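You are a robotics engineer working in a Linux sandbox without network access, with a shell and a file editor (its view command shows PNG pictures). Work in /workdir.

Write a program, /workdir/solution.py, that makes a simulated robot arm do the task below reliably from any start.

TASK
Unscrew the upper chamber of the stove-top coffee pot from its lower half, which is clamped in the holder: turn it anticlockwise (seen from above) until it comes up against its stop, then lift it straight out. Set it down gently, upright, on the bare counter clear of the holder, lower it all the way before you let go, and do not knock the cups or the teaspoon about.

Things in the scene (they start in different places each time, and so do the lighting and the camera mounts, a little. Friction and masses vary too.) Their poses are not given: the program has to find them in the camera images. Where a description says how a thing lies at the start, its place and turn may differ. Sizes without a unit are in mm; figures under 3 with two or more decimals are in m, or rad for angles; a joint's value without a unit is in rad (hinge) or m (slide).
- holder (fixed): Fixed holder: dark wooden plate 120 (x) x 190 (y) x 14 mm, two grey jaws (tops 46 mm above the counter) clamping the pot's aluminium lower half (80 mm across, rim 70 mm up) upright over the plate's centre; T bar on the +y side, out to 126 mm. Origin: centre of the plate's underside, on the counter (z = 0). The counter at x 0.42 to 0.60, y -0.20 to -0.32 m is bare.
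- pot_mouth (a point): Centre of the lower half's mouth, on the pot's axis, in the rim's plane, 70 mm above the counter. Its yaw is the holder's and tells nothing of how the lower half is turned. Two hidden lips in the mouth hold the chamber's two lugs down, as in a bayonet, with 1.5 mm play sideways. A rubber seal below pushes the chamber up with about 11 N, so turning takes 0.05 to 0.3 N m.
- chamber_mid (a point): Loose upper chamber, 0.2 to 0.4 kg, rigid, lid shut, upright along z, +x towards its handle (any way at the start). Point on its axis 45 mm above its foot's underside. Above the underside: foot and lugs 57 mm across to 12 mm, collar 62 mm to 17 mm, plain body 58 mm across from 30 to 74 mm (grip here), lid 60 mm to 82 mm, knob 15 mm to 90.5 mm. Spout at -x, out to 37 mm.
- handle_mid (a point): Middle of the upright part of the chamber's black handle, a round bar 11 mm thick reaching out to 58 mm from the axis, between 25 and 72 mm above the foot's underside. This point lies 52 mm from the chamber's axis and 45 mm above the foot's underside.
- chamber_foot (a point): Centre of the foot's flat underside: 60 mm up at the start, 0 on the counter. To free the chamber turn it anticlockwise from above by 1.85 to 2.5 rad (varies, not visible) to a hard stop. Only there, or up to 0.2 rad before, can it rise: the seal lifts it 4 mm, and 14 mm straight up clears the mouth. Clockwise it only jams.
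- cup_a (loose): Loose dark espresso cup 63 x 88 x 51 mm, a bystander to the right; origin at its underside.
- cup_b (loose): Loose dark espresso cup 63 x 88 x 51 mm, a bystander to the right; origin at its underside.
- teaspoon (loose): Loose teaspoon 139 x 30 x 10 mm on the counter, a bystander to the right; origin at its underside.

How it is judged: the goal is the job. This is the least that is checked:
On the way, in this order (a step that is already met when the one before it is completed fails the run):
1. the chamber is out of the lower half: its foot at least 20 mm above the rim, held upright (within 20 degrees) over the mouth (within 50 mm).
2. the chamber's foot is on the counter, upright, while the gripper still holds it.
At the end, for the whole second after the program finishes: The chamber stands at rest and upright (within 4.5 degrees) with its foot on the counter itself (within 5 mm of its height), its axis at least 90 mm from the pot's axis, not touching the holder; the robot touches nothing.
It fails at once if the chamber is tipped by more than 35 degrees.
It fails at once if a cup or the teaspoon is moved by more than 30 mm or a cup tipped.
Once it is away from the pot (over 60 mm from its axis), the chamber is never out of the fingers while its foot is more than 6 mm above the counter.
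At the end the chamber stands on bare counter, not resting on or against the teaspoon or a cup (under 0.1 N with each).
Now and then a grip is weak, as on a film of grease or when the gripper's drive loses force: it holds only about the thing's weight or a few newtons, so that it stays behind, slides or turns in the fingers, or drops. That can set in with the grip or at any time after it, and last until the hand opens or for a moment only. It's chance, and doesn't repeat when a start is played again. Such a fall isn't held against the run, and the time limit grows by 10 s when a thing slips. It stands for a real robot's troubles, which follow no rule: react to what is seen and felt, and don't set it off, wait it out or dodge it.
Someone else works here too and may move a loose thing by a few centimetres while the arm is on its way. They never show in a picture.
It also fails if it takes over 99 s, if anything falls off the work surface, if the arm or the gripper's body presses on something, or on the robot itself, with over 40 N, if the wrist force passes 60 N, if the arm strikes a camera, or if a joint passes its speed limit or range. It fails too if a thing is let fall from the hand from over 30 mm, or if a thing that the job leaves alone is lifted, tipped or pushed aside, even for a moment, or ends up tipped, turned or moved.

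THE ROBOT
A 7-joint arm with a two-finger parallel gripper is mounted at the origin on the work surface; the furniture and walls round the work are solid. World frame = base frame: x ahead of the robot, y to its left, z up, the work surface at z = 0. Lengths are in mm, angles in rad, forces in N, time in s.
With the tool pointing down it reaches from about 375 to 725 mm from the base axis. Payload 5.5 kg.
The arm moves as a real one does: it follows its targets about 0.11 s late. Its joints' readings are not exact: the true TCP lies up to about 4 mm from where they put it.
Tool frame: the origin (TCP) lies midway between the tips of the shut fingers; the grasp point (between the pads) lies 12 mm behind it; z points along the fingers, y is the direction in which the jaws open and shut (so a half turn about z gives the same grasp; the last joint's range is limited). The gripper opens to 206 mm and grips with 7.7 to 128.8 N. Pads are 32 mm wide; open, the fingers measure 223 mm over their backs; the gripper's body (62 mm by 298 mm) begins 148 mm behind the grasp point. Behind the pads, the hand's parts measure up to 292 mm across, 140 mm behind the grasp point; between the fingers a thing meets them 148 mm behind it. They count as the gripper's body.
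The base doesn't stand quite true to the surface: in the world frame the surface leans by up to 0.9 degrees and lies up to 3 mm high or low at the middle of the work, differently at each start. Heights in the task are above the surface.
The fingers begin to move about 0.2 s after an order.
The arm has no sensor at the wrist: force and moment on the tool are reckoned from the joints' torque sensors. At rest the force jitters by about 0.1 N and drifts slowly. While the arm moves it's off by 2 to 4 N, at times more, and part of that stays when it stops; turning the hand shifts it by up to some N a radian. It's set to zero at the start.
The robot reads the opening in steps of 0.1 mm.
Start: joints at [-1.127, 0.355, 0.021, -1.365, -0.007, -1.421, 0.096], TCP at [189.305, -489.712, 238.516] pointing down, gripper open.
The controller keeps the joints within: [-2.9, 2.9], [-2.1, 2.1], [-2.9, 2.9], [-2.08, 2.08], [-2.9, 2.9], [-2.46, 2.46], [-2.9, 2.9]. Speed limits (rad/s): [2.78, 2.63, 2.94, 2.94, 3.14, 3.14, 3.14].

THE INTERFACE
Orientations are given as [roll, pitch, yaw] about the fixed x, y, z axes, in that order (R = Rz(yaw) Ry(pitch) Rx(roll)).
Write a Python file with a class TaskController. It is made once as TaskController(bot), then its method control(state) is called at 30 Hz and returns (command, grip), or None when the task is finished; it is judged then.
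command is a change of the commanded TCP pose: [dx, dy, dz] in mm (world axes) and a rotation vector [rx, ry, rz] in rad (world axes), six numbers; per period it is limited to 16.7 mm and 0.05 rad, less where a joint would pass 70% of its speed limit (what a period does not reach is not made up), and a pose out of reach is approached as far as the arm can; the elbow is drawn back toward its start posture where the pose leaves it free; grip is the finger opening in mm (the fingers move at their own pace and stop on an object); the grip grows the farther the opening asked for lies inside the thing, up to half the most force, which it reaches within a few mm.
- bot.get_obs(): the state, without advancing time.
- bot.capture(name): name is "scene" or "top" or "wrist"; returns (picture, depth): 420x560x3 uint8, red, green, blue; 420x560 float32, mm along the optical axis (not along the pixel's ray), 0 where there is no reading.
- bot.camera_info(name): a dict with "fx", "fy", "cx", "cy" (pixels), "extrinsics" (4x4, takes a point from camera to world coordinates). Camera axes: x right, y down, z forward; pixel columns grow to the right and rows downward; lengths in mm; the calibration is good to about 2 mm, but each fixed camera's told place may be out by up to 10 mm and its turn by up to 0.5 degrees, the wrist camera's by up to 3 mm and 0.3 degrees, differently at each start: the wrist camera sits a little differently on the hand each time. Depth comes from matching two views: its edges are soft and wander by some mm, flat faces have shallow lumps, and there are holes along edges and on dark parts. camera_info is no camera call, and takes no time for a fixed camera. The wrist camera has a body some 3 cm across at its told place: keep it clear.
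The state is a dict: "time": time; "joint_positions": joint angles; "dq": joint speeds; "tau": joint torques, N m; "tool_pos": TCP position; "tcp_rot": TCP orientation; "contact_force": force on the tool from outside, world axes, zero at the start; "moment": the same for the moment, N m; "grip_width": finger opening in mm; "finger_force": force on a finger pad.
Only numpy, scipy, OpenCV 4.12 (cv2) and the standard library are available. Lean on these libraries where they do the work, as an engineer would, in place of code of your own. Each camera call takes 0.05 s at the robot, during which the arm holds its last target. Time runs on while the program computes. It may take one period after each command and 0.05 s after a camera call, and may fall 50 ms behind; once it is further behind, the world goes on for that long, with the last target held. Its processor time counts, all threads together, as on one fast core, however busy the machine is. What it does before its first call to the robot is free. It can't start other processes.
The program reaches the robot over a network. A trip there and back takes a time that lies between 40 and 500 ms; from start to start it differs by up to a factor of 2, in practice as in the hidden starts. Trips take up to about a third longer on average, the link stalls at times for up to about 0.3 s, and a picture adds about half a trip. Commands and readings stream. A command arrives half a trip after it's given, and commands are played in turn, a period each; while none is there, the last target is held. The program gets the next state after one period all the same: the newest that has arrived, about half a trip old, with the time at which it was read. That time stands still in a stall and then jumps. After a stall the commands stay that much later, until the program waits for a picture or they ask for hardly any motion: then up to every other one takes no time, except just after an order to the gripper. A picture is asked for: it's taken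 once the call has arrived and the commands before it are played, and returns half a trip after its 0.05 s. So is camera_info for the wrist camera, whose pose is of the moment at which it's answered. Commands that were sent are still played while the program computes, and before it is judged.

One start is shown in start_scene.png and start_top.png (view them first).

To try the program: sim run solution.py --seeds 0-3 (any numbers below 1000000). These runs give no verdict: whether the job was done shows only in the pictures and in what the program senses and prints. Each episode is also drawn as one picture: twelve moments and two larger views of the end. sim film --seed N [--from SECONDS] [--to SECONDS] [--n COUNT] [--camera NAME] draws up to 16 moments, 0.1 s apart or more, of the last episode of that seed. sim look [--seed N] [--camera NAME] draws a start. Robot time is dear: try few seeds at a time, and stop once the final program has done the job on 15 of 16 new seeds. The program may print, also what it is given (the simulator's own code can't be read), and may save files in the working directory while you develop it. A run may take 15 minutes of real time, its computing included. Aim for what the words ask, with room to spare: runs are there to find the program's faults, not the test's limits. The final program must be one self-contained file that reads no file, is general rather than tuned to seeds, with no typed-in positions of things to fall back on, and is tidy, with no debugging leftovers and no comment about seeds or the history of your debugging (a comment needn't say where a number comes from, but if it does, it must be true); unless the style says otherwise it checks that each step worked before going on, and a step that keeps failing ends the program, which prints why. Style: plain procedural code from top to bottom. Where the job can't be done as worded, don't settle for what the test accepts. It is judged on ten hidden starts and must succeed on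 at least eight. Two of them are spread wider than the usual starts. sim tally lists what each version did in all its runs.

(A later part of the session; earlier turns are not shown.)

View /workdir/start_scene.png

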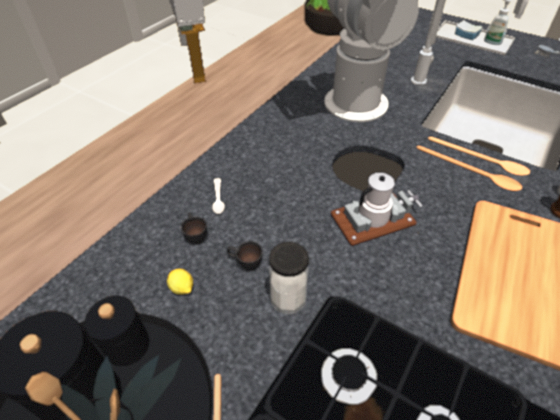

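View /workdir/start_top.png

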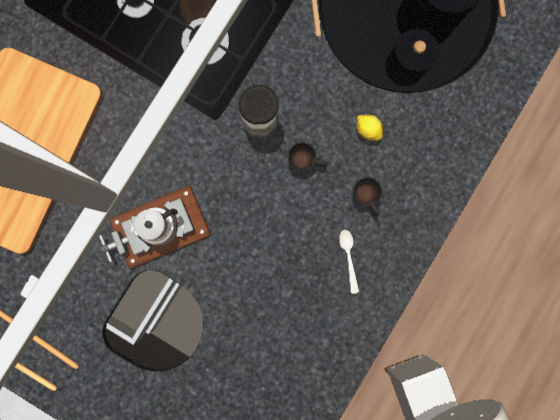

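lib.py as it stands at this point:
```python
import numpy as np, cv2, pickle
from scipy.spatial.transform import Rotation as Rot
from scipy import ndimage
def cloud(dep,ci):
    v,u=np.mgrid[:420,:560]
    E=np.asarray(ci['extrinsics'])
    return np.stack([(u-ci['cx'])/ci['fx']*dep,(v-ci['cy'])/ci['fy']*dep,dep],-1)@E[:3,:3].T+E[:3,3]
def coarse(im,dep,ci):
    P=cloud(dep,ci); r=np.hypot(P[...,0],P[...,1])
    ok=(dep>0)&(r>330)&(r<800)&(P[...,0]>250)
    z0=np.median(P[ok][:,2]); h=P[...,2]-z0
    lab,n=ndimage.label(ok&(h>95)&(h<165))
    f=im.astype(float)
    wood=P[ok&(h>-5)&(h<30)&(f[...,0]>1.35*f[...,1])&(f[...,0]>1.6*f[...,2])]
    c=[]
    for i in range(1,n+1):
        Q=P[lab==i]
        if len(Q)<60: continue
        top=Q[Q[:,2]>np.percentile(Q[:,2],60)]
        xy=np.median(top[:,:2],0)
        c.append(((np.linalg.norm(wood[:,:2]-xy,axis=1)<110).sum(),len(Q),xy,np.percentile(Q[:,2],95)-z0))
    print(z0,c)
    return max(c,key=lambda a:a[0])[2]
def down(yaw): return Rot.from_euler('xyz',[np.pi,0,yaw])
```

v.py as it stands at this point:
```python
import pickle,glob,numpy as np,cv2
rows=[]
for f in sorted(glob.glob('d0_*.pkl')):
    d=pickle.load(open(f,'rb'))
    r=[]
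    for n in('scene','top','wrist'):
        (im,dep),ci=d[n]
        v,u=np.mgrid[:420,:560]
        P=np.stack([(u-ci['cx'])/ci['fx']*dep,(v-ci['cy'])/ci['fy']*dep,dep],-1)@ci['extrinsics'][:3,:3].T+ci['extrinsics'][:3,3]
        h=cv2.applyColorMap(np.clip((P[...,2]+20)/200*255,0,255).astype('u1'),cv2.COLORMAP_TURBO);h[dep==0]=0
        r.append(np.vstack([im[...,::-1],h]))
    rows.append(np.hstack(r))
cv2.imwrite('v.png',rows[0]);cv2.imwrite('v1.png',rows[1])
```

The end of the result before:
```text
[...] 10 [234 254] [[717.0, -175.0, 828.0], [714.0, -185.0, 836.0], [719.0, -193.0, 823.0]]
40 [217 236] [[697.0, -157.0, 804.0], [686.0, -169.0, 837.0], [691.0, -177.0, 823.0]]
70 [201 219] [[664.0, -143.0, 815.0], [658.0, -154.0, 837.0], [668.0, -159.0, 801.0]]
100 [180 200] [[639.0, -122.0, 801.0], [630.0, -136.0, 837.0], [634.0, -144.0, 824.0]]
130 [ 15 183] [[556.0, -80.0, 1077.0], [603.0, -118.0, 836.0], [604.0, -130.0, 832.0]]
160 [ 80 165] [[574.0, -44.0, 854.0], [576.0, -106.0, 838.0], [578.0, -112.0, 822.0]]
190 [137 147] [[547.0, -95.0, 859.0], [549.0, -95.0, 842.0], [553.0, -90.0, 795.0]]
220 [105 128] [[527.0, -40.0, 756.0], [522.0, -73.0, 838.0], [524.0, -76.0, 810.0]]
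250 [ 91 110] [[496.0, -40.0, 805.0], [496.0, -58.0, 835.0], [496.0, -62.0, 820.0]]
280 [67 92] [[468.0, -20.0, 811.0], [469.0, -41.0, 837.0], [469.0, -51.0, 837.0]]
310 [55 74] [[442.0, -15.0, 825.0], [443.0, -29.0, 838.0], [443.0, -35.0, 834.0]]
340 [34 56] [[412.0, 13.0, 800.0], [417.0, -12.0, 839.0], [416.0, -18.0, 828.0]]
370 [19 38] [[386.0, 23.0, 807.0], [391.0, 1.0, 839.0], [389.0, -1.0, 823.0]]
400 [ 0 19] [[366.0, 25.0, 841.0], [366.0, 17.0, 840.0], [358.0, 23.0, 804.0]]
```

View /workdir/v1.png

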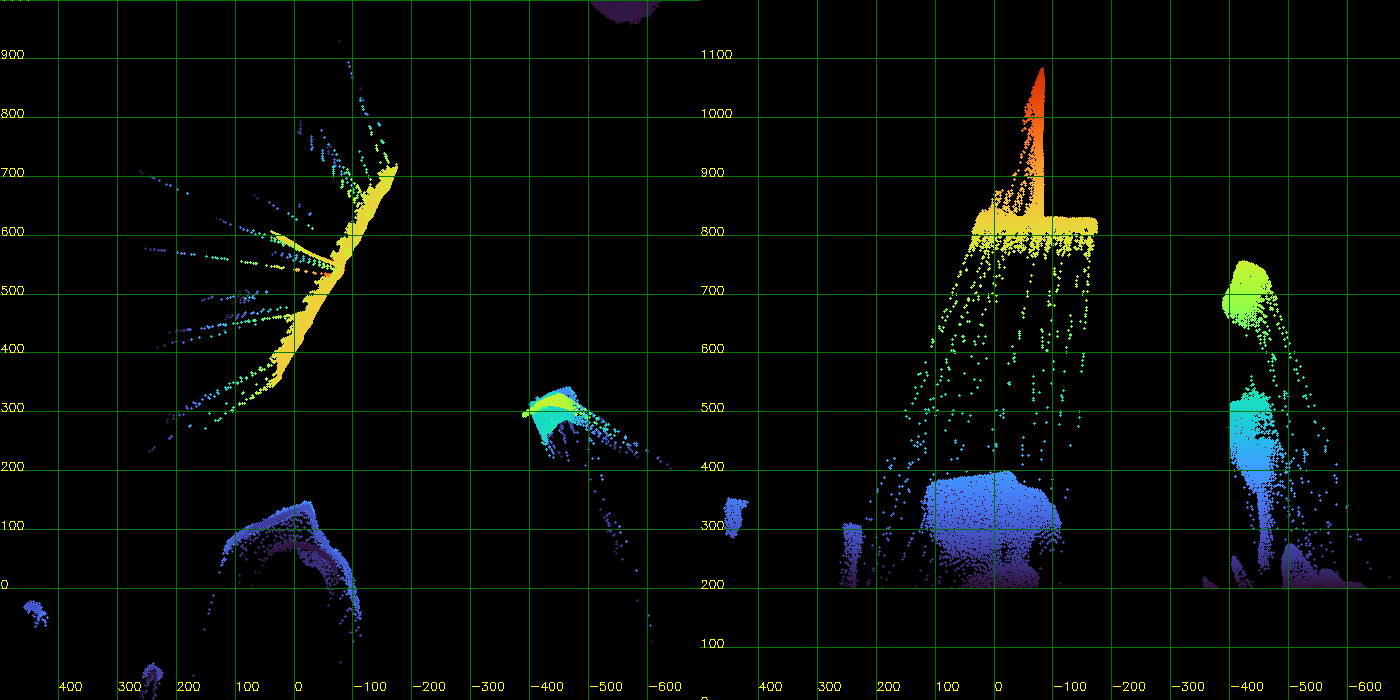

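```bash
cd /workdir; cat > base.py <<'E'
class Base:
    def __init__(s,bot):
        s.bot=bot; s.g=None; s.log=[]; s.pics=[]
    def control(s,st):
        s.st=st
        if s.g is None:
            s.g=s.run(); s.p=st['tool_pos'].copy(); s.R=Rot.from_euler('xyz',st['tcp_rot']); s.grip=205
        s.log.append((dict(st),s.p.copy(),s.R.as_quat()))
        return next(s.g,None)
    def move(s,p,R1,T):
        p0=s.p.copy();R0=s.R;n=int(T*30);rv=(R1*R0.inv()).as_rotvec()
        for i in range(1,n+1):
            a=i/n;a=a*a*(3-2*a)
            q=p0+(np.array(p)-p0)*a; R=Rot.from_rotvec(rv*a)*R0
            c=np.r_[q-s.p,(R*s.R.inv()).as_rotvec()]; s.p=q;s.R=R
            yield c,s.grip
    def wait(s,T):
        for i in range(int(T*30)): yield np.zeros(6),s.grip
    def save(s): pickle.dump((s.log,s.pics),open('/workdir/%s.pkl'%s.name,'wb'))
    def pic(s,n):
        a=s.bot.capture(n);ci=s.bot.camera_info(n);st=s.bot.get_obs();s.pics.append((n,a,ci,st));print(n,st['time'],st['tool_pos'].round(2),s.p.round(2),st['tcp_rot'].round(3),st['joint_positions'].round(2),st['contact_force'].round(1),st['moment'].round(2),st['grip_width']);s.save();return a[0],a[1],ci
E
cat lib.py base.py > probe.py; cat >> probe.py <<'E'
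class TaskController(Base):
    name='kin'
    def run(s):
        R0=s.R
        rv=lambda *a:Rot.from_rotvec(a)
        yield from s.move([260,-600,200],rv(0,0,.5)*R0,1.5);s.pic('wrist')
        yield from s.move([250,-480,150],rv(.4,0.1,0)*R0,1.5);s.pic('wrist')
        yield from s.move([300,-480,180],rv(0,-.5,0)*R0,1.5);s.pic('wrist')
        yield from s.move([380,-400,200],rv(.4,-.7,0)*R0,2);yield from s.wait(.5);s.pic('wrist');s.pic('top');s.pic('scene')
E
sim run probe.py --seeds 0
cat > kin.py <<'E'
from lib import *
from scipy.optimize import least_squares
log,pics=pickle.load(open('kin.pkl','rb'))
Q=np.array([l[0]['joint_positions'] for l in log]);P=np.array([l[0]['tool_pos'] for l in log]);RR=Rot.from_euler('xyz',[l[0]['tcp_rot'] for l in log])
ax=np.array([[0,0,1],[0,1,0],[0,0,1],[0,-1,0],[0,0,1],[0,-1,0],[0,0,1]],float)
def fk(Q,x):
    off=[[0,0,0],[x[4],x[7],x[0]],[0,0,0],[x[5],x[8],x[1]],[0,0,0],[x[6],x[9],x[2]],[0,0,0]]
    R=Rot.identity(len(Q));p=np.zeros((len(Q),3))
    for i in range(7):
        p=p+R.apply(off[i]);R=R*Rot.from_rotvec(Q[:,i:i+1]*ax[i])
    return p+R.apply([0,0,x[3]]),R*Rot.from_rotvec([0,0,x[10]])
def res(x):
    p,R=fk(Q,x);return np.r_[(p-P).ravel(),300*(R*RR.inv()).as_rotvec().ravel(),x[4:10]*.1]
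r=least_squares(res,[360,400,400,400,0,0,0,0,0,0,3.]);print(r.x.round(2),np.std(r.fun));print(np.ptp(Q,axis=0))
E
python3 kin.py
```

```text
seed 0: ran (10.17 s)
  peaks (forces smoothed over 0.04 s; joint_speed as a share of its limit): {'wrist_N': 1.28, 'joint_speed': 0.28}
  printed:
    wrist 1.825 [ 260.23 -600.54  200.03] [ 260. -600.  200.] [-3.141 -0.    -0.702] [-1.19  0.63  0.21 -1.02 -0.12 -1.51 -0.31] [-2.5  1.6 -0.6] [0.25 0.47 0.13] 205.012
    wrist 3.6833 [ 249.69 -480.74  150.16] [ 250. -480.  150.] [-3.089  0.409 -1.191] [-1.17  0.85  0.22 -0.82 -0.04 -1.87  0.21] [-1.7 -0.3  1.9] [-0.81 -0.01  0.11] 205.012
    wrist 5.525 [ 300.17 -479.16  179.92] [ 300. -480.  180.] [-2.669 -0.171 -1.243] [-1.41  0.34  0.09 -1.63  0.51 -1.1  -0.34] [-0.8  0.  -0.2] [0.01 1.23 0.03] 205.012
    wrist 8.375 [ 381.12 -400.48  201.19] [ 380. -400.  200.] [-2.338  0.109 -1.156] [-1.52  0.55  0.24 -1.45  0.66 -1.43 -0.29] [-0.5  0.2  1.3] [-0.75  1.3   0.07] 205.012
    top 8.6 [ 380.68 -400.47  200.89] [ 380. -400.  200.] [-2.339  0.109 -1.156] [-1.52  0.55  0.24 -1.45  0.66 -1.43 -0.29] [-0.4  0.1  1.4] [-0.75  1.29  0.05] 205.012
    scene 8.8083 [ 380.23 -399.85  200.41] [ 380. -400.  200.] [-2.34   0.11  -1.155] [-1.52  0.55  0.24 -1.46  0.66 -1.43 -0.29] [-0.2  0.1  1.6] [-0.74  1.22  0.04] 205.012
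seed 0 drawn, picture: /workdir/pics/film_5_0.png
1 run
[ 3.2642e+02  4.6534e+02  3.6731e+02  4.7232e+02 -4.7800e+00  3.0000e-01
 -3.3000e+00  8.9410e+01 -7.3210e+01 -6.2940e+01  3.1400e+00] 0.386401127375123
[0.39231975 0.51671477 0.21652861 0.8111083  0.78402067 0.77162785
 0.54604864]
```

```bash
cd /workdir; cat >> kin.py <<'E'
x=r.x
def jac(q):
    p,R=fk(np.vstack([q,q+1e-5*np.eye(7)]),x)
    return np.c_[(p[1:]-p[0])/1000,(R[1:]*R[0].inv()).as_rotvec()].T/1e-5
T=np.array([l[0]['time'] for l in log]);q0=Q[0]
for i in range(0,len(Q)-6,6):
    qm=(Q[i]+Q[i+6])/2
    n=np.linalg.svd(jac(qm))[2][-1];n*=np.sign(n[2])
    print(round(T[i],2),n.round(2),'err',round(n@(q0-qm),4),'dq',round(n@(Q[i+6]-Q[i])/(T[i+6]-T[i]),4))
ims=[p[1][0][...,::-1] for p in pics]
cv2.imwrite('v.png',np.vstack([np.hstack(ims[:3]),np.hstack(ims[3:])]))
E
python3 kin.py
```

View /workdir/v.png

```text
[ 3.2642e+02  4.6534e+02  3.6731e+02  4.7232e+02 -4.7800e+00  3.0000e-01
 -3.3000e+00  8.9410e+01 -7.3210e+01 -6.2940e+01  3.1400e+00] 0.386401127375123
[0.39231975 0.51671477 0.21652861 0.8111083  0.78402067 0.77162785
 0.54604864]
0.0 [-0.52 -0.16  0.74 -0.19 -0.26  0.02  0.22] err 0.0 dq -0.0001
0.14 [-0.52 -0.16  0.74 -0.19 -0.26  0.02  0.22] err 0.0016 dq -0.0154
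0.35 [-0.51 -0.16  0.74 -0.19 -0.27  0.02  0.23] err 0.0018 dq 0.015
0.55 [-0.49 -0.16  0.74 -0.2  -0.29  0.02  0.24] err 0.0003 dq 0.0091
0.72 [-0.47 -0.15  0.74 -0.2  -0.32  0.02  0.25] err 0.0006 dq 0.0031
0.95 [-0.44 -0.14  0.74 -0.21 -0.35  0.02  0.26] err 0.0024 dq -0.0023
1.15 [-0.42 -0.14  0.74 -0.22 -0.38  0.02  0.26] err 0.0047 dq -0.0086
1.34 [-0.4  -0.13  0.74 -0.22 -0.4   0.02  0.26] err 0.009 dq -0.0108
1.92 [-0.39 -0.13  0.74 -0.23 -0.41  0.02  0.26] err 0.0115 dq 0.0054
2.13 [-0.38 -0.13  0.74 -0.23 -0.41  0.02  0.26] err 0.0119 dq -0.0055
2.33 [-0.37 -0.13  0.74 -0.23 -0.41  0.02  0.26] err 0.015 dq -0.0122
2.53 [-0.36 -0.14  0.74 -0.23 -0.42  0.02  0.27] err 0.0185 dq -0.0019
2.73 [-0.34 -0.14  0.75 -0.23 -0.43  0.03  0.27] err 0.0213 dq 0.0018
2.91 [-0.33 -0.14  0.75 -0.24 -0.43  0.03  0.27] err 0.0231 dq 0.0139
3.12 [-0.32 -0.14  0.75 -0.24 -0.43  0.04  0.27] err 0.022 dq 0.0284
3.32 [-0.31 -0.14  0.75 -0.24 -0.43  0.04  0.27] err 0.0147 dq 0.0215
3.88 [-0.32 -0.14  0.75 -0.24 -0.43  0.04  0.28] err 0.0052 dq 0.0303
4.08 [-0.34 -0.13  0.75 -0.23 -0.41  0.05  0.28] err -0.0022 dq 0.0176
4.28 [-0.38 -0.14  0.74 -0.22 -0.39  0.06  0.28] err -0.0073 dq -0.0017
4.48 [-0.43 -0.14  0.74 -0.21 -0.35  0.08  0.27] err -0.0143 dq -0.0046
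4.68 [-0.48 -0.14  0.73 -0.2  -0.32  0.1   0.25] err -0.0286 dq -0.0076
4.88 [-0.51 -0.14  0.73 -0.19 -0.28  0.12  0.23] err -0.051 dq -0.0089
5.08 [-0.54 -0.14  0.73 -0.18 -0.26  0.13  0.21] err -0.0713 dq -0.0138
5.61 [-0.55 -0.14  0.73 -0.18 -0.25  0.13  0.2 ] err -0.0796 dq -0.0059
5.82 [-0.55 -0.14  0.73 -0.18 -0.25  0.13  0.2 ] err -0.0757 dq -0.0355
6.02 [-0.54 -0.14  0.73 -0.18 -0.25  0.14  0.2 ] err -0.0707 dq 0.0005
6.22 [-0.53 -0.14  0.73 -0.18 -0.25  0.14  0.21] err -0.0688 dq 0.0138
6.42 [-0.52 -0.13  0.73 -0.18 -0.26  0.15  0.21] err -0.0673 dq 0.0106
6.62 [-0.51 -0.13  0.74 -0.19 -0.26  0.17  0.21] err -0.0644 dq 0.0144
6.82 [-0.51 -0.12  0.74 -0.19 -0.27  0.18  0.21] err -0.0615 dq 0.018
7.02 [-0.5  -0.12  0.74 -0.19 -0.28  0.19  0.22] err -0.0592 dq 0.0212
7.22 [-0.49 -0.11  0.74 -0.19 -0.28  0.2   0.22] err -0.0581 dq 0.0228
7.42 [-0.49 -0.11  0.74 -0.19 -0.29  0.2   0.22] err -0.0587 dq 0.0228
7.61 [-0.48 -0.11  0.74 -0.19 -0.29  0.2   0.22] err -0.0614 dq 0.0194
7.82 [-0.48 -0.11  0.74 -0.19 -0.29  0.2   0.22] err -0.0649 dq 0.0148
```

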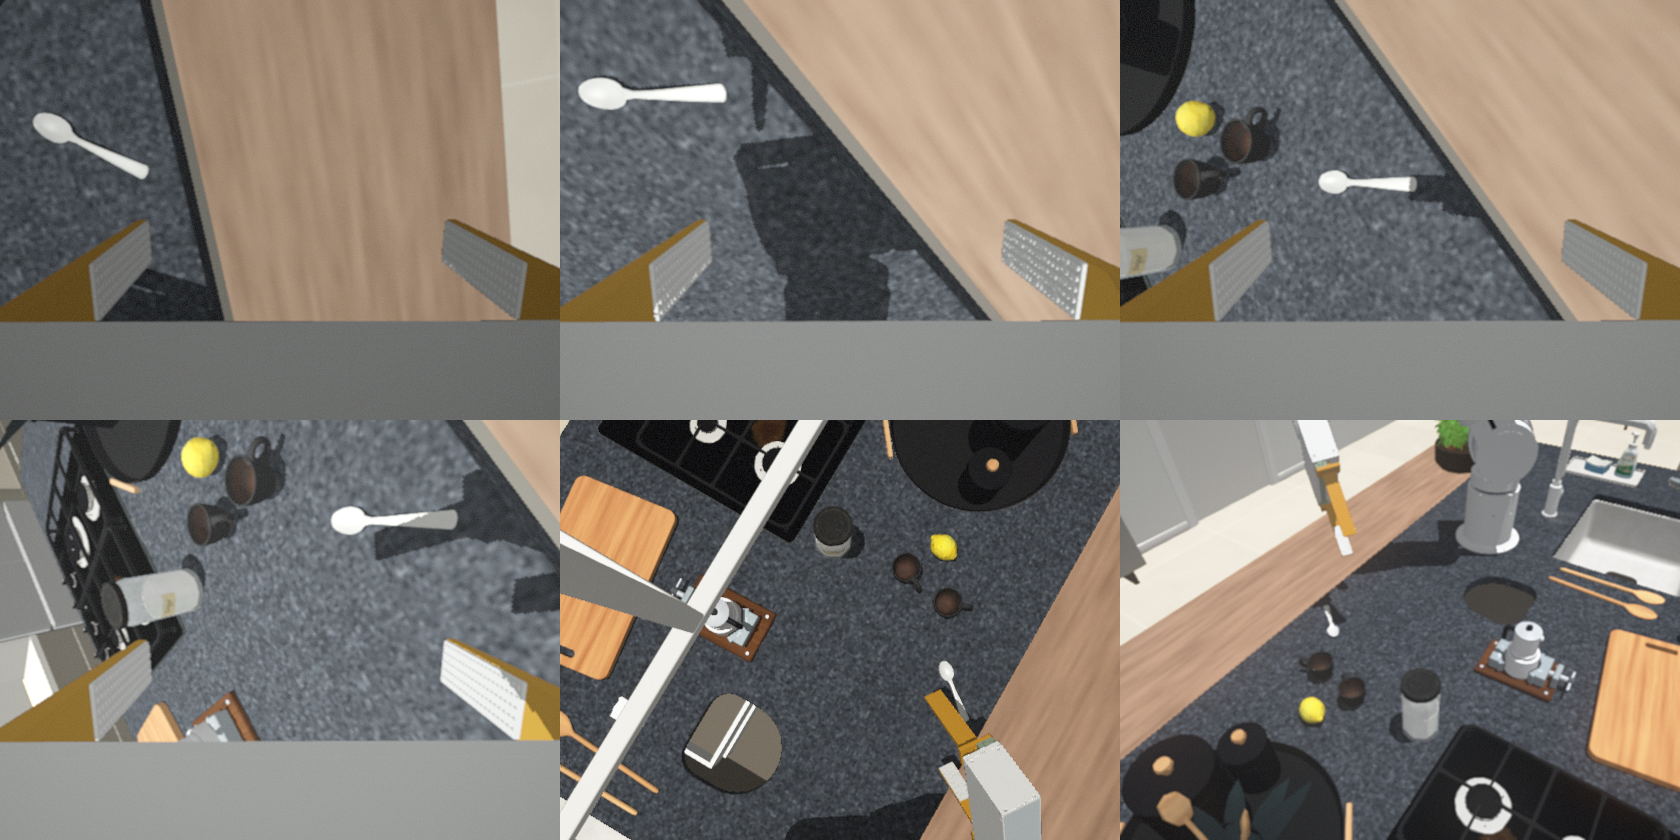

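```bash
cd /workdir; cat > arm.py <<'E'
from lib import *
ax=np.array([[0,0,1],[0,1,0],[0,0,1],[0,-1,0],[0,0,1],[0,-1,0],[0,0,1]],float)
X=np.array([326.4,465.3,367.3,472.3,-4.8,.3,-3.3,89.4,-73.2,-62.9,np.pi])
Q0=np.array([-1.127, 0.355, 0.021, -1.365, -0.007, -1.421, 0.096])
def rot(a,t):
    K=np.array([[0,-a[2],a[1]],[a[2],0,-a[0]],[-a[1],a[0],0]]);return np.eye(3)+np.sin(t)*K+(1-np.cos(t))*K@K
def frames(q,x=None):
    x=X if x is None else x
    off=[[0,0,0],[x[4],x[7],x[0]],[0,0,0],[x[5],x[8],x[1]],[0,0,0],[x[6],x[9],x[2]],[0,0,0]]
    R=np.eye(3);p=np.zeros(3);F=[]
    for i in range(7):
        p=p+R@off[i];R=R@rot(ax[i],q[i]);F.append((p,R))
    F.append((p+R@[0,0,x[3]],R@rot([0,0,1],x[10])));return F
def jac(q):
    F=frames(q);p=F[-1][0]
    return np.array([np.r_[np.cross(R@ax[i],p-o)/1000,R@ax[i]] for i,(o,R) in enumerate(F[:7])]).T,F
def step(q,p,R,k=0.0):
    for it in range(2):
        J,F=jac(q);e=np.r_[(p-F[-1][0])/1000,Rot.from_matrix(R@F[-1][1].T).as_rotvec()]
        Ji=J.T@np.linalg.inv(J@J.T+1e-5*np.eye(6))
        q=q+Ji@e+(k*(np.eye(7)-Ji@J)@(Q0-q) if it==0 else 0)
    return q
def path(q,pts,n=30,k=0):
    out=[]
    for p1,R1 in pts:
        p0,R0=frames(q)[-1];R0=Rot.from_matrix(R0);rv=(R1*R0.inv()).as_rotvec()
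        for a in np.linspace(0,1,n+1)[1:]:
            q=step(q,p0+(np.array(p1)-p0)*a,(Rot.from_rotvec(rv*a)*R0).as_matrix(),k);out.append(q)
    return np.array(out)
def aim(d,xh):
    z=np.array(d,float);z/=np.linalg.norm(z);x=np.array(xh,float);x-=z*(x@z);x/=np.linalg.norm(x);return Rot.from_matrix(np.c_[x,np.cross(z,x),z])
E
cat > t.py <<'E'
from arm import *
np.set_printoptions(suppress=True,linewidth=160)
def show(Q,s):
    for q in Q[s-1::s]:
        F=frames(q);print(q.round(2),'elbow',F[3][0].round(),'wrist',F[5][0].round(),'tcp',F[7][0].round())
for k in (0,.02):
  show(path(Q0,[([430,-300,240],down(-.6)),([460,-248,234],down(-.5)),([615,30,200],down(0))],k=k),30)
print()
show(path(Q0,[([450,-480,240],down(-.8)),([640,-350,200],down(-.5)),([560,-400,300],aim([.5,.5,-.7],[1,-1,0])),([560,-250,450],aim([.55,.8,0],[1,-1,0])),([500,-200,600],aim([.45,.8,.35],[1,-1,0])),([450,-150,600],aim([.25,.87,.35],[1,-1,0]))]),15)
E
python3 t.py
```

```text
[-0.71  0.31  0.27 -1.43 -0.08 -1.42  0.15] elbow [129. -87. 764.] wrist [ 430. -300.  712.] tcp [ 430. -300.  240.]
[-0.63  0.3   0.31 -1.46 -0.09 -1.4   0.18] elbow [135. -75. 765.] wrist [ 460. -248.  706.] tcp [ 460. -248.  234.]
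[-0.23  0.49  0.58 -1.29 -0.26 -1.44  0.33] elbow [250. -29. 718.] wrist [615.  30. 672.] tcp [615.  30. 200.]
[-0.71  0.31  0.27 -1.43 -0.08 -1.42  0.16] elbow [129. -87. 764.] wrist [ 430. -300.  712.] tcp [ 430. -300.  240.]
[-0.64  0.3   0.31 -1.46 -0.09 -1.4   0.18] elbow [135. -75. 765.] wrist [ 460. -248.  706.] tcp [ 460. -248.  234.]
[-0.22  0.49  0.57 -1.29 -0.26 -1.44  0.33] elbow [250. -28. 718.] wrist [615.  30. 672.] tcp [615.  30. 200.]

[-0.99  0.46  0.14 -1.2  -0.06 -1.48  0.14] elbow [ 129. -166.  740.] wrist [ 320. -485.  712.] tcp [ 320. -485.  239.]
[-0.87  0.63  0.28 -0.91 -0.16 -1.62  0.14] elbow [ 198. -207.  691.] wrist [ 450. -480.  712.] tcp [ 450. -480.  240.]
[-0.73  0.7   0.34 -0.84 -0.22 -1.63  0.18] elbow [ 247. -192.  668.] wrist [ 545. -415.  692.] tcp [ 545. -415.  220.]
[-0.58  0.83  0.44 -0.64 -0.32 -1.71  0.18] elbow [ 315. -177.  617.] wrist [ 640. -350.  672.] tcp [ 640. -350.  200.]
[-0.95  0.73  0.5  -0.74  0.07 -1.68  0.08] elbow [ 215. -254.  649.] wrist [ 481. -513.  686.] tcp [ 600. -375.  250.]
[-1.28  0.76  0.57 -0.79  0.41 -1.71  0.  ] elbow [ 125. -321.  637.] wrist [ 323. -637.  632.] tcp [ 560. -400.  300.]
[-1.43  0.81  0.67 -0.9   0.7  -1.78 -0.08] elbow [  83. -354.  616.] wrist [ 283. -663.  555.] tcp [ 560. -325.  375.]
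[-1.5   0.87  0.76 -1.1   0.96 -1.79 -0.21] elbow [  62. -380.  587.] wrist [ 292. -639.  450.] tcp [ 560. -250.  450.]
[-1.57  0.85  0.81 -1.21  1.1  -1.84 -0.27] elbow [  41. -380.  593.] wrist [ 282. -618.  439.] tcp [ 530. -225.  525.]
[-1.61  0.82  0.86 -1.33  1.24 -1.87 -0.32] elbow [  26. -376.  602.] wrist [ 284. -585.  432.] tcp [ 500. -200.  600.]
[-1.59  0.84  0.89 -1.32  1.21 -1.94 -0.33] elbow [  36. -381.  593.] wrist [ 305. -581.  430.] tcp [ 475. -175.  600.]
[-1.56  0.86  0.92 -1.31  1.18 -1.99 -0.34] elbow [  48. -385.  587.] wrist [ 328. -573.  430.] tcp [ 450. -150.  600.]
```

```bash
cd /workdir; cat arm.py base.py > probe.py; sed -i 's/^from lib import \*//' probe.py; cat lib.py probe.py > p2.py; mv p2.py probe.py; cat >> probe.py <<'E'
class TaskController(Base):
    name='look'
    def run(s):
        yield from s.move([450,-480,240],down(-.8),1.5)
        yield from s.move([640,-350,200],down(-.5),1.5);yield from s.wait(.3);s.pic('top');s.pic('scene')
        yield from s.move([560,-400,300],aim([.5,.5,-.7],[1,-1,0]),2)
        yield from s.move([560,-250,450],aim([.55,.8,0],[1,-1,0]),2)
        yield from s.move([450,-170,600],aim([.25,.87,.35],[1,-1,0]),2);yield from s.wait(.3);s.pic('wrist')
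        yield from s.move([330,-170,600],aim([.0,.9,.35],[0,0,-1]),3);yield from s.wait(.3);s.pic('wrist')
        yield from s.move([240,-190,600],aim([-.2,.9,.35],[0,0,-1]),2);yield from s.wait(.3);s.pic('wrist');s.pic('scene')
E
sim run probe.py --seeds 0
cat > v.py <<'E'
from lib import *
import sys
log,pics=pickle.load(open(sys.argv[1],'rb'))
ims=[p[1][0][...,::-1] for p in pics]
while len(ims)%3: ims.append(ims[0]*0)
cv2.imwrite('v.png',np.vstack([np.hstack(ims[i:i+3]) for i in range(0,len(ims),3)]))
E
python3 v.py look.pkl
```

View /workdir/v.png

```text
seed 0: stopped at 13.35 s: the arm or the gripper's body pressed on something with over 40 N (13.35 s)
  peaks (forces smoothed over 0.04 s; joint_speed as a share of its limit): {'wrist_N': 46.09, 'joint_speed': 0.31}
  printed:
    top 3.5083 [ 639.08 -351.9   199.84] [ 640. -350.  200.] [ 3.138 -0.    -0.501] [-0.56  0.84  0.38 -0.62 -0.29 -1.72  0.16] [-3.9  0.1 -0.4] [0.03 0.69 0.14] 205.012
    scene 3.7167 [ 639.23 -351.25  199.82] [ 640. -350.  200.] [ 3.14   0.    -0.501] [-0.56  0.84  0.38 -0.62 -0.28 -1.72  0.16] [-3.9  0.2 -1. ] [-0.01  0.71  0.14] 205.012
    wrist 10.4083 [ 449.55 -170.41  600.98] [ 450. -170.  600.] [-1.194 -0.184 -0.352] [-1.55  0.87  0.89 -1.25  1.21 -2.04 -0.3 ] [-5.5 -5.3  2.1] [-1.26 -0.07  0.52] 205.012
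seed 0 drawn, picture: /workdir/pics/film_6_0.png
1 run
```

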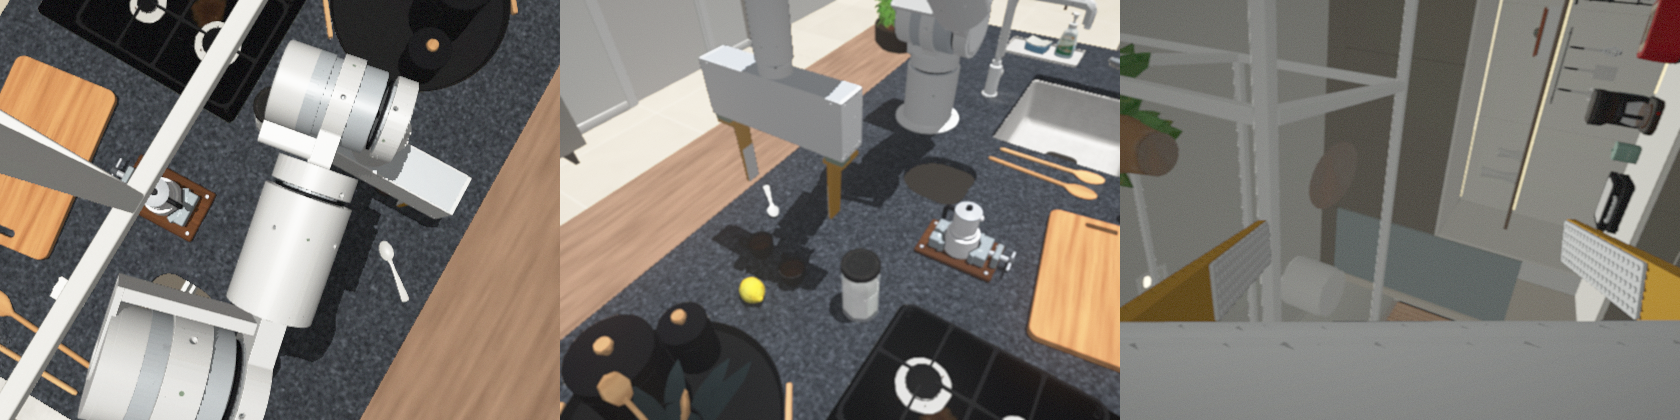

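```bash
cd /workdir; cat > t.py <<'E'
from arm import *
np.set_printoptions(suppress=True,linewidth=160)
log,pics=pickle.load(open('look.pkl','rb'))
def plot(P,a,b,c,ra,rb,rc,sc):
    M=np.zeros((int((rb[1]-rb[0])*sc),int((ra[1]-ra[0])*sc),3),'u1')
    o=np.argsort(P[:,c]);P=P[o]
    col=cv2.applyColorMap(np.clip((P[:,c]-rc[0])/(rc[1]-rc[0])*255,0,255).astype('u1')[:,None],cv2.COLORMAP_TURBO)[:,0]
    for p,k in zip(P,col): cv2.circle(M,(int((p[a]-ra[0])*sc),int((rb[1]-p[b])*sc)),1,[int(x) for x in k],-1)
    st=100 if sc<1.2 else 50
    for v in range(ra[0],ra[1],st): x=int((v-ra[0])*sc);cv2.line(M,(x,0),(x,9999),(90,90,90));cv2.putText(M,str(v),(x,12),0,.4,(255,255,255))
    for v in range(rb[0],rb[1],st): y=int((rb[1]-v)*sc);cv2.line(M,(0,y),(9999,y),(90,90,90));cv2.putText(M,str(v),(0,y),0,.4,(255,255,255))
    return M
def clean(dep):
    g=ndimage.maximum_filter(dep,3)-ndimage.minimum_filter(dep,3);return (dep>0)&(g<25)
n,(im,dep),ci,st=pics[2];P=cloud(dep,ci)[clean(dep)&(dep>330)&(dep<1500)]
u=np.array([.88,-.476,0]);v=np.array([.476,.88,0]);W=np.c_[P@u,P@v,P[:,2]]
A=np.hstack([plot(W,0,1,2,(-200,800),(100,900),(600,1100),.8),plot(W,1,2,0,(100,900),(500,1300),(-200,800),.8)])
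m=(W[:,1]<240)&(W[:,2]<850)&(W[:,2]>700)
for a in range(0,700,50):
    k=m&(W[:,0]>a)&(W[:,0]<a+50)
    if k.sum()>10: print(a,np.percentile(W[k][:,1:],[3,50,97],axis=0).T.round().tolist())
n,(im,dep),ci,st=pics[0];P=cloud(dep,ci)[clean(dep)];P=P[(P[:,2]>400)&(P[:,2]<790)]
F=frames(st['joint_positions']);print([f[0].round() for f in F])
ye=F[2][1][:,1];xe=np.cross(ye,[0,0,1]);xe/=np.linalg.norm(xe);Re=np.c_[xe,ye,np.cross(xe,ye)];print(Re)
E=(P-F[3][0])@Re
B=np.hstack([plot(E,0,1,2,(-150,550),(-250,200),(-50,200),1.2)[:500],plot(E[E[:,0]<100],1,2,0,(-250,250),(-200,250),(-100,100),1.2)[:500]])
cv2.imwrite('v.png',np.vstack([A,B]))
Q=np.array([l[0]['joint_positions'] for l in log]);P=np.array([l[0]['tool_pos'] for l in log]);RR=Rot.from_euler('xyz',[l[0]['tcp_rot'] for l in log])
from scipy.optimize import least_squares
def res(x):
    return np.r_[np.ravel([frames(q,x)[-1][0]-p for q,p in zip(Q[::4],P[::4])]),x[4:10]*.001]
r=least_squares(res,X);print(r.x.round(1),r.fun.std())
for k in(0,.01,.03,.1):
    q=Q[0];e=[]
    for i in range(len(Q)):
        q=step(q,P[i],RR[i].as_matrix(),k);e.append(q[2]-Q[i][2])
    print(k,np.array(e)[::25].round(2))
E
python3 t.py
```

View /workdir/v.png

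```text
200 [[173.0, 175.0, 183.0], [817.0, 821.0, 830.0]]
250 [[171.0, 174.0, 187.0], [816.0, 820.0, 829.0]]
300 [[171.0, 178.0, 183.0], [815.0, 817.0, 823.0]]
350 [[168.0, 174.0, 183.0], [814.0, 817.0, 830.0]]
400 [[168.0, 170.0, 180.0], [813.0, 818.0, 831.0]]
450 [[166.0, 168.0, 180.0], [814.0, 818.0, 830.0]]
500 [[165.0, 168.0, 234.0], [814.0, 818.0, 846.0]]
550 [[163.0, 165.0, 177.0], [815.0, 818.0, 830.0]]
600 [[163.0, 165.0, 177.0], [814.0, 817.0, 829.0]]
[array([0., 0., 0.]), array([ 43.,  78., 326.]), array([ 43.,  78., 326.]), array([ 317., -171.,  617.]), array([ 317., -171.,  617.]), array([ 639., -350.,  673.]), array([ 639., -350.,  673.]), array([ 638., -352.,  201.])]
[[ 0.9571948   0.27810609 -0.08021914]
 [-0.28944448  0.91969867 -0.26528522]
 [ 0.          0.27714862  0.96082706]]
[333.  458.3 365.4 469.2  -0.    0.    0.   99.8 -82.7 -63.8   3.1] 0.009627941074877633
0 [-0.    0.    0.01  0.03  0.06  0.08  0.07  0.05  0.04  0.03  0.03  0.03]
0.01 [-0.    0.    0.01  0.03  0.04  0.06  0.05  0.03  0.01 -0.01 -0.02 -0.03]
0.03 [-0.    0.    0.01  0.02  0.03  0.05  0.04  0.02 -0.   -0.02 -0.04 -0.06]
0.1 [-0.    0.   -0.    0.01  0.02  0.04  0.04  0.02 -0.01 -0.04 -0.05 -0.07]
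```

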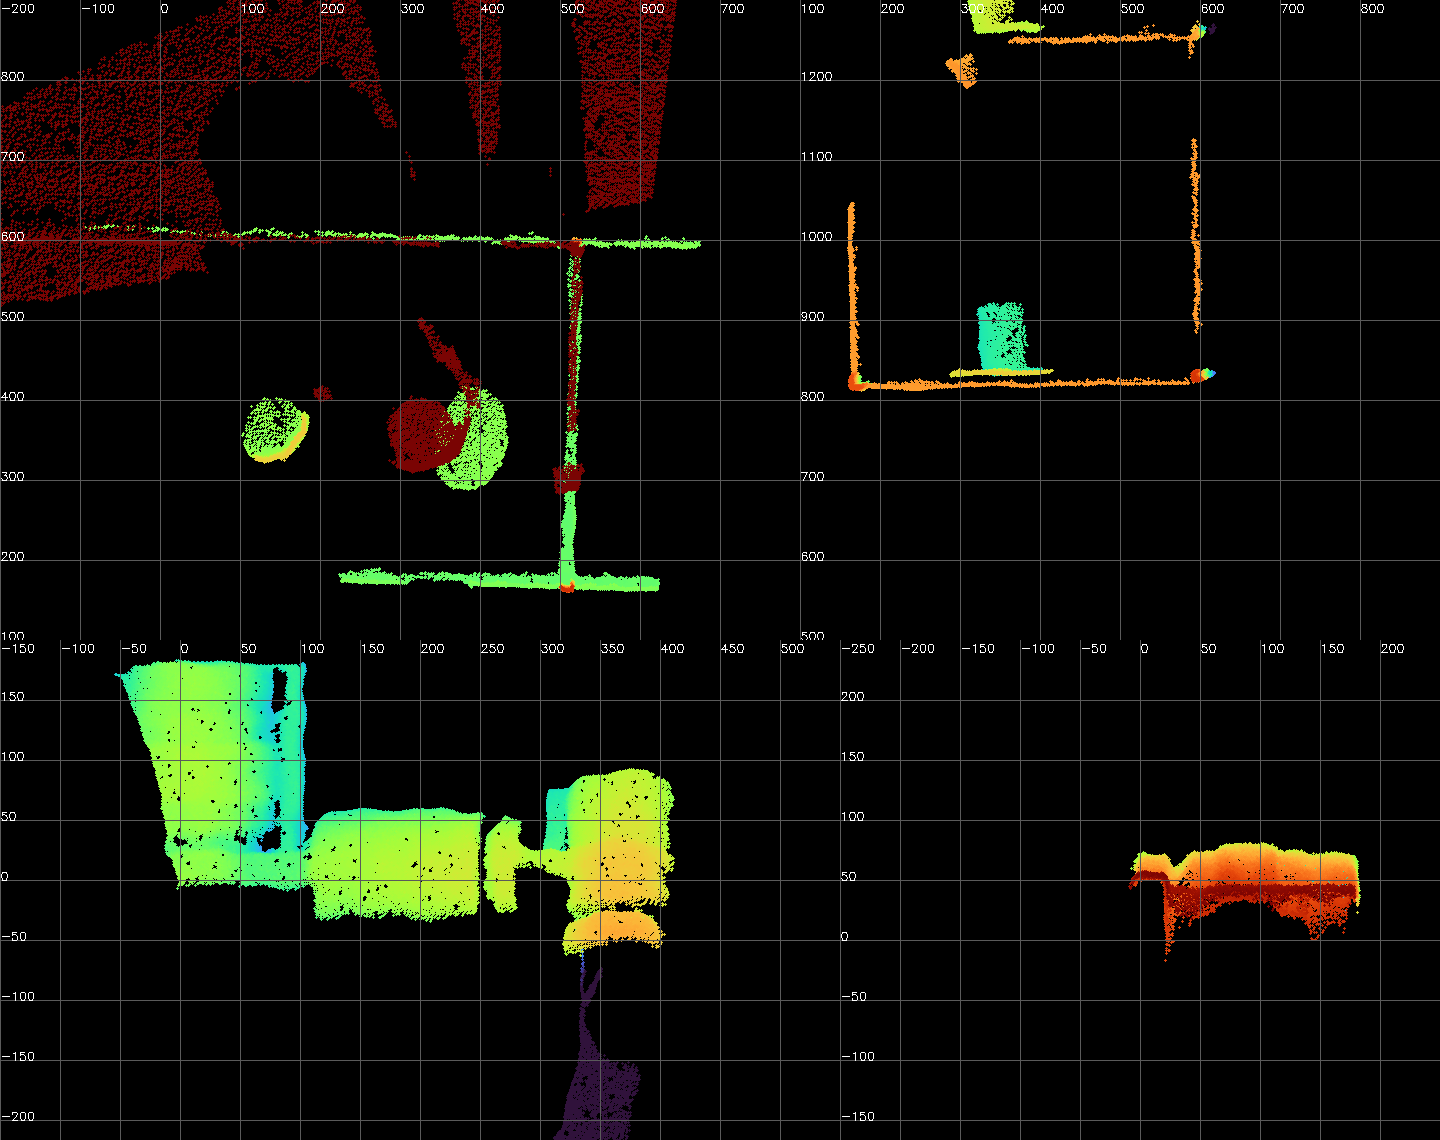

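```bash
cd /workdir; cat > t.py <<'E'
import arm
from arm import *
np.set_printoptions(suppress=True,linewidth=200)
from scipy.optimize import least_squares
L=[pickle.load(open(f,'rb'))[0] for f in('look.pkl','kin.pkl')]
log=L[0]+L[1]
Q=np.array([l[0]['joint_positions'] for l in log]);P=np.array([l[0]['tool_pos'] for l in log])
def res(x):
    return np.r_[np.ravel([frames(q,x)[-1][0]-p for q,p in zip(Q[::4],P[::4])]),x[4:10]*.00001]
r=least_squares(res,X);print(r.x.round(2),r.fun.std());arm.X[:10]=r.x[:10]
for log in L:
  Q=np.array([l[0]['joint_positions'] for l in log]);P=np.array([l[0]['tool_pos'] for l in log]);RR=Rot.from_euler('xyz',[l[0]['tcp_rot'] for l in log])
  for k in(0,.003,.01,.03,.1):
    q=Q[0];e=[]
    for i in range(len(Q)):
        q=step(q,P[i],RR[i].as_matrix(),k);e.append(q[2]-Q[i][2])
    print(k,np.array(e)[::20].round(3))
E
python3 t.py
```

```text
[332.98 458.28 365.45 469.24   0.    -0.     0.    99.8  -82.68 -63.8    3.14] 7.399498917502307e-05
0 [-0.     0.001  0.014  0.031  0.055  0.08   0.094  0.089  0.068  0.05   0.033  0.025  0.022  0.021  0.025]
0.003 [-0.     0.001  0.014  0.03   0.052  0.076  0.088  0.082  0.061  0.041  0.023  0.011  0.004 -0.001 -0.002]
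0.01 [-0.     0.001  0.013  0.027  0.047  0.068  0.079  0.073  0.051  0.03   0.01  -0.005 -0.017 -0.027 -0.035]
0.03 [-0.     0.001  0.012  0.021  0.038  0.056  0.067  0.065  0.044  0.024  0.    -0.022 -0.038 -0.052 -0.066]
0.1 [-0.     0.001  0.008  0.013  0.029  0.048  0.064  0.065  0.042  0.021 -0.008 -0.037 -0.05  -0.068 -0.085]
0 [-0.     0.001  0.007  0.015  0.021  0.005 -0.012 -0.01  -0.004 -0.008 -0.017]
0.003 [-0.     0.001  0.007  0.016  0.021  0.006 -0.01  -0.009 -0.007 -0.013 -0.023]
0.01 [-0.     0.001  0.008  0.016  0.023  0.009 -0.006 -0.01  -0.014 -0.023 -0.034]
0.03 [-0.     0.001  0.008  0.017  0.025  0.014 -0.003 -0.018 -0.03  -0.039 -0.045]
0.1 [-0.     0.001  0.009  0.019  0.028  0.019 -0.004 -0.038 -0.046 -0.044 -0.043]
```

```bash
cd /workdir; sed -i 's/^X=.*/X=np.array([333,458.28,365.45,469.24,0,0,0,99.8,-82.68,-63.8,np.pi])/' arm.py
cat >> arm.py <<'E'
def clear(q):
    F=frames(q);e=F[3][0];R=F[2][1]
    t=np.linspace(0,2*np.pi,36)
    pts=np.array([e+R@[78*np.cos(a),y,78*np.sin(a)] for a in t for y in(0,60,120,182)])
    a=172-(pts[:,0]*.476+pts[:,1]*.88);b=812-pts[:,2]
    return np.where((a>0)&(b>0),np.hypot(a,b),np.maximum(a,b)).min()
E
cat > t.py <<'E'
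from arm import *
np.set_printoptions(suppress=True,linewidth=200)
Q=path(Q0,[([430,-300,240],down(-.6)),([460,-248,234],down(-.5))]);print([round(clear(q)) for q in Q[25::3]])
for k in(0,.05):
 for z in(200,105):
  for xy in[(473,118),(470,0),(520,60),(560,100),(560,0),(615,30),(660,-20),(480,-230),(560,-230)]:
    Q=path(Q0,[([*xy,z],down(0))],n=60,k=k);F=frames(Q[-1]);print(k,z,xy,Q[-1].round(2),F[3][0].round(),round(clear(Q[-1])),round(min(clear(q) for q in Q[::3])))
E
python3 t.py
```

```text
[9, 7, 3, 1, 0, -2, -4, -6, -8, -10, -11, -13]
0 200 (473, 118) [-0.21  0.17  0.68 -1.73 -0.11 -1.28  0.5 ] [135.   8. 775.] -37 -39
0 200 (470, 0) [-0.34  0.16  0.54 -1.74 -0.08 -1.27  0.21] [116. -11. 779.] -39 -38
0 200 (520, 60) [-0.26  0.26  0.61 -1.62 -0.16 -1.31  0.38] [168. -11. 763.] -42 -41
0 200 (560, 100) [-0.19  0.36  0.66 -1.49 -0.22 -1.37  0.48] [213.  -7. 743.] -40 -42
0 200 (560, 0) [-0.31  0.35  0.57 -1.49 -0.19 -1.35  0.27] [199. -33. 748.] -39 -39
0 200 (615, 30) [-0.25  0.48  0.61 -1.31 -0.27 -1.44  0.34] [253. -32. 718.] -28 -37
0 200 (660, -20) [-0.28  0.59  0.61 -1.12 -0.32 -1.52  0.26] [291. -52. 688.] -7 -30
0 200 (480, -230) [-0.64  0.31  0.39 -1.53 -0.12 -1.32 -0.24] [151. -84. 759.] -11 -9
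0 200 (560, -230) [-0.59  0.47  0.46 -1.3  -0.2  -1.42 -0.15] [ 213. -113.  726.] -5 -3
0 105 (473, 118) [-0.15  0.27  0.63 -1.89 -0.18 -1.03  0.55] [173.   7. 762.] -44 -42
0 105 (470, 0) [-0.3   0.25  0.5  -1.91 -0.14 -1.02  0.26] [154. -19. 767.] -43 -41
0 105 (520, 60) [-0.21  0.35  0.56 -1.78 -0.21 -1.07  0.42] [201. -13. 748.] -40 -43
0 105 (560, 100) [-0.15  0.44  0.59 -1.65 -0.27 -1.14  0.51] [239.  -6. 728.] -35 -43
0 105 (560, 0) [-0.28  0.43  0.51 -1.65 -0.23 -1.12  0.3 ] [227. -36. 733.] -34 -38
0 105 (615, 30) [-0.23  0.54  0.55 -1.47 -0.29 -1.21  0.37] [273. -33. 703.] -16 -36
0 105 (660, -20) [-0.27  0.64  0.55 -1.3  -0.33 -1.29  0.28] [305. -55. 675.] 6 -27
0 105 (480, -230) [-0.62  0.39  0.36 -1.69 -0.15 -1.08 -0.21] [178. -99. 745.] -7 -5
0 105 (560, -230) [-0.58  0.53  0.41 -1.47 -0.22 -1.19 -0.13] [ 232. -123.  711.] 2 0
0.05 200 (473, 118) [-0.23  0.17  0.7  -1.74 -0.12 -1.28  0.5 ] [136.   6. 775.] -37 -39
0.05 200 (470, 0) [-0.36  0.15  0.56 -1.75 -0.08 -1.26  0.22] [116. -12. 779.] -38 -39
0.05 200 (520, 60) [-0.26  0.26  0.62 -1.62 -0.16 -1.31  0.38] [168. -12. 763.] -41 -42
0.05 200 (560, 100) [-0.19  0.36  0.65 -1.49 -0.22 -1.37  0.47] [212.  -6. 744.] -40 -43
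0.05 200 (560, 0) [-0.31  0.35  0.57 -1.49 -0.19 -1.35  0.27] [199. -33. 748.] -39 -39
0.05 200 (615, 30) [-0.24  0.48  0.59 -1.31 -0.26 -1.44  0.34] [252. -29. 719.] -29 -37
0.05 200 (660, -20) [-0.27  0.59  0.58 -1.11 -0.31 -1.52  0.25] [291. -47. 688.] -6 -29
0.05 200 (480, -230) [-0.65  0.31  0.4  -1.53 -0.12 -1.32 -0.24] [151. -85. 759.] -11 -8
0.05 200 (560, -230) [-0.59  0.47  0.45 -1.3  -0.2  -1.42 -0.15] [ 213. -112.  726.] -6 -3
0.05 105 (473, 118) [-0.15  0.27  0.63 -1.89 -0.18 -1.03  0.55] [173.   7. 762.] -44 -43
0.05 105 (470, 0) [-0.31  0.25  0.51 -1.91 -0.14 -1.02  0.26] [154. -20. 767.] -43 -40
0.05 105 (520, 60) [-0.21  0.35  0.55 -1.77 -0.21 -1.07  0.42] [200. -12. 748.] -41 -42
0.05 105 (560, 100) [-0.14  0.44  0.57 -1.64 -0.26 -1.14  0.5 ] [238.  -3. 728.] -34 -43
0.05 105 (560, 0) [-0.27  0.43  0.51 -1.65 -0.23 -1.12  0.29] [226. -35. 733.] -33 -38
0.05 105 (615, 30) [-0.21  0.54  0.53 -1.47 -0.28 -1.21  0.36] [272. -29. 704.] -14 -37
0.05 105 (660, -20) [-0.25  0.64  0.51 -1.29 -0.31 -1.29  0.26] [304. -49. 676.] 8 -27
0.05 105 (480, -230) [-0.63  0.39  0.37 -1.69 -0.16 -1.08 -0.21] [ 177. -100.  745.] -6 -4
0.05 105 (560, -230) [-0.58  0.53  0.41 -1.47 -0.22 -1.19 -0.13] [ 232. -122.  711.] 2 0
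```

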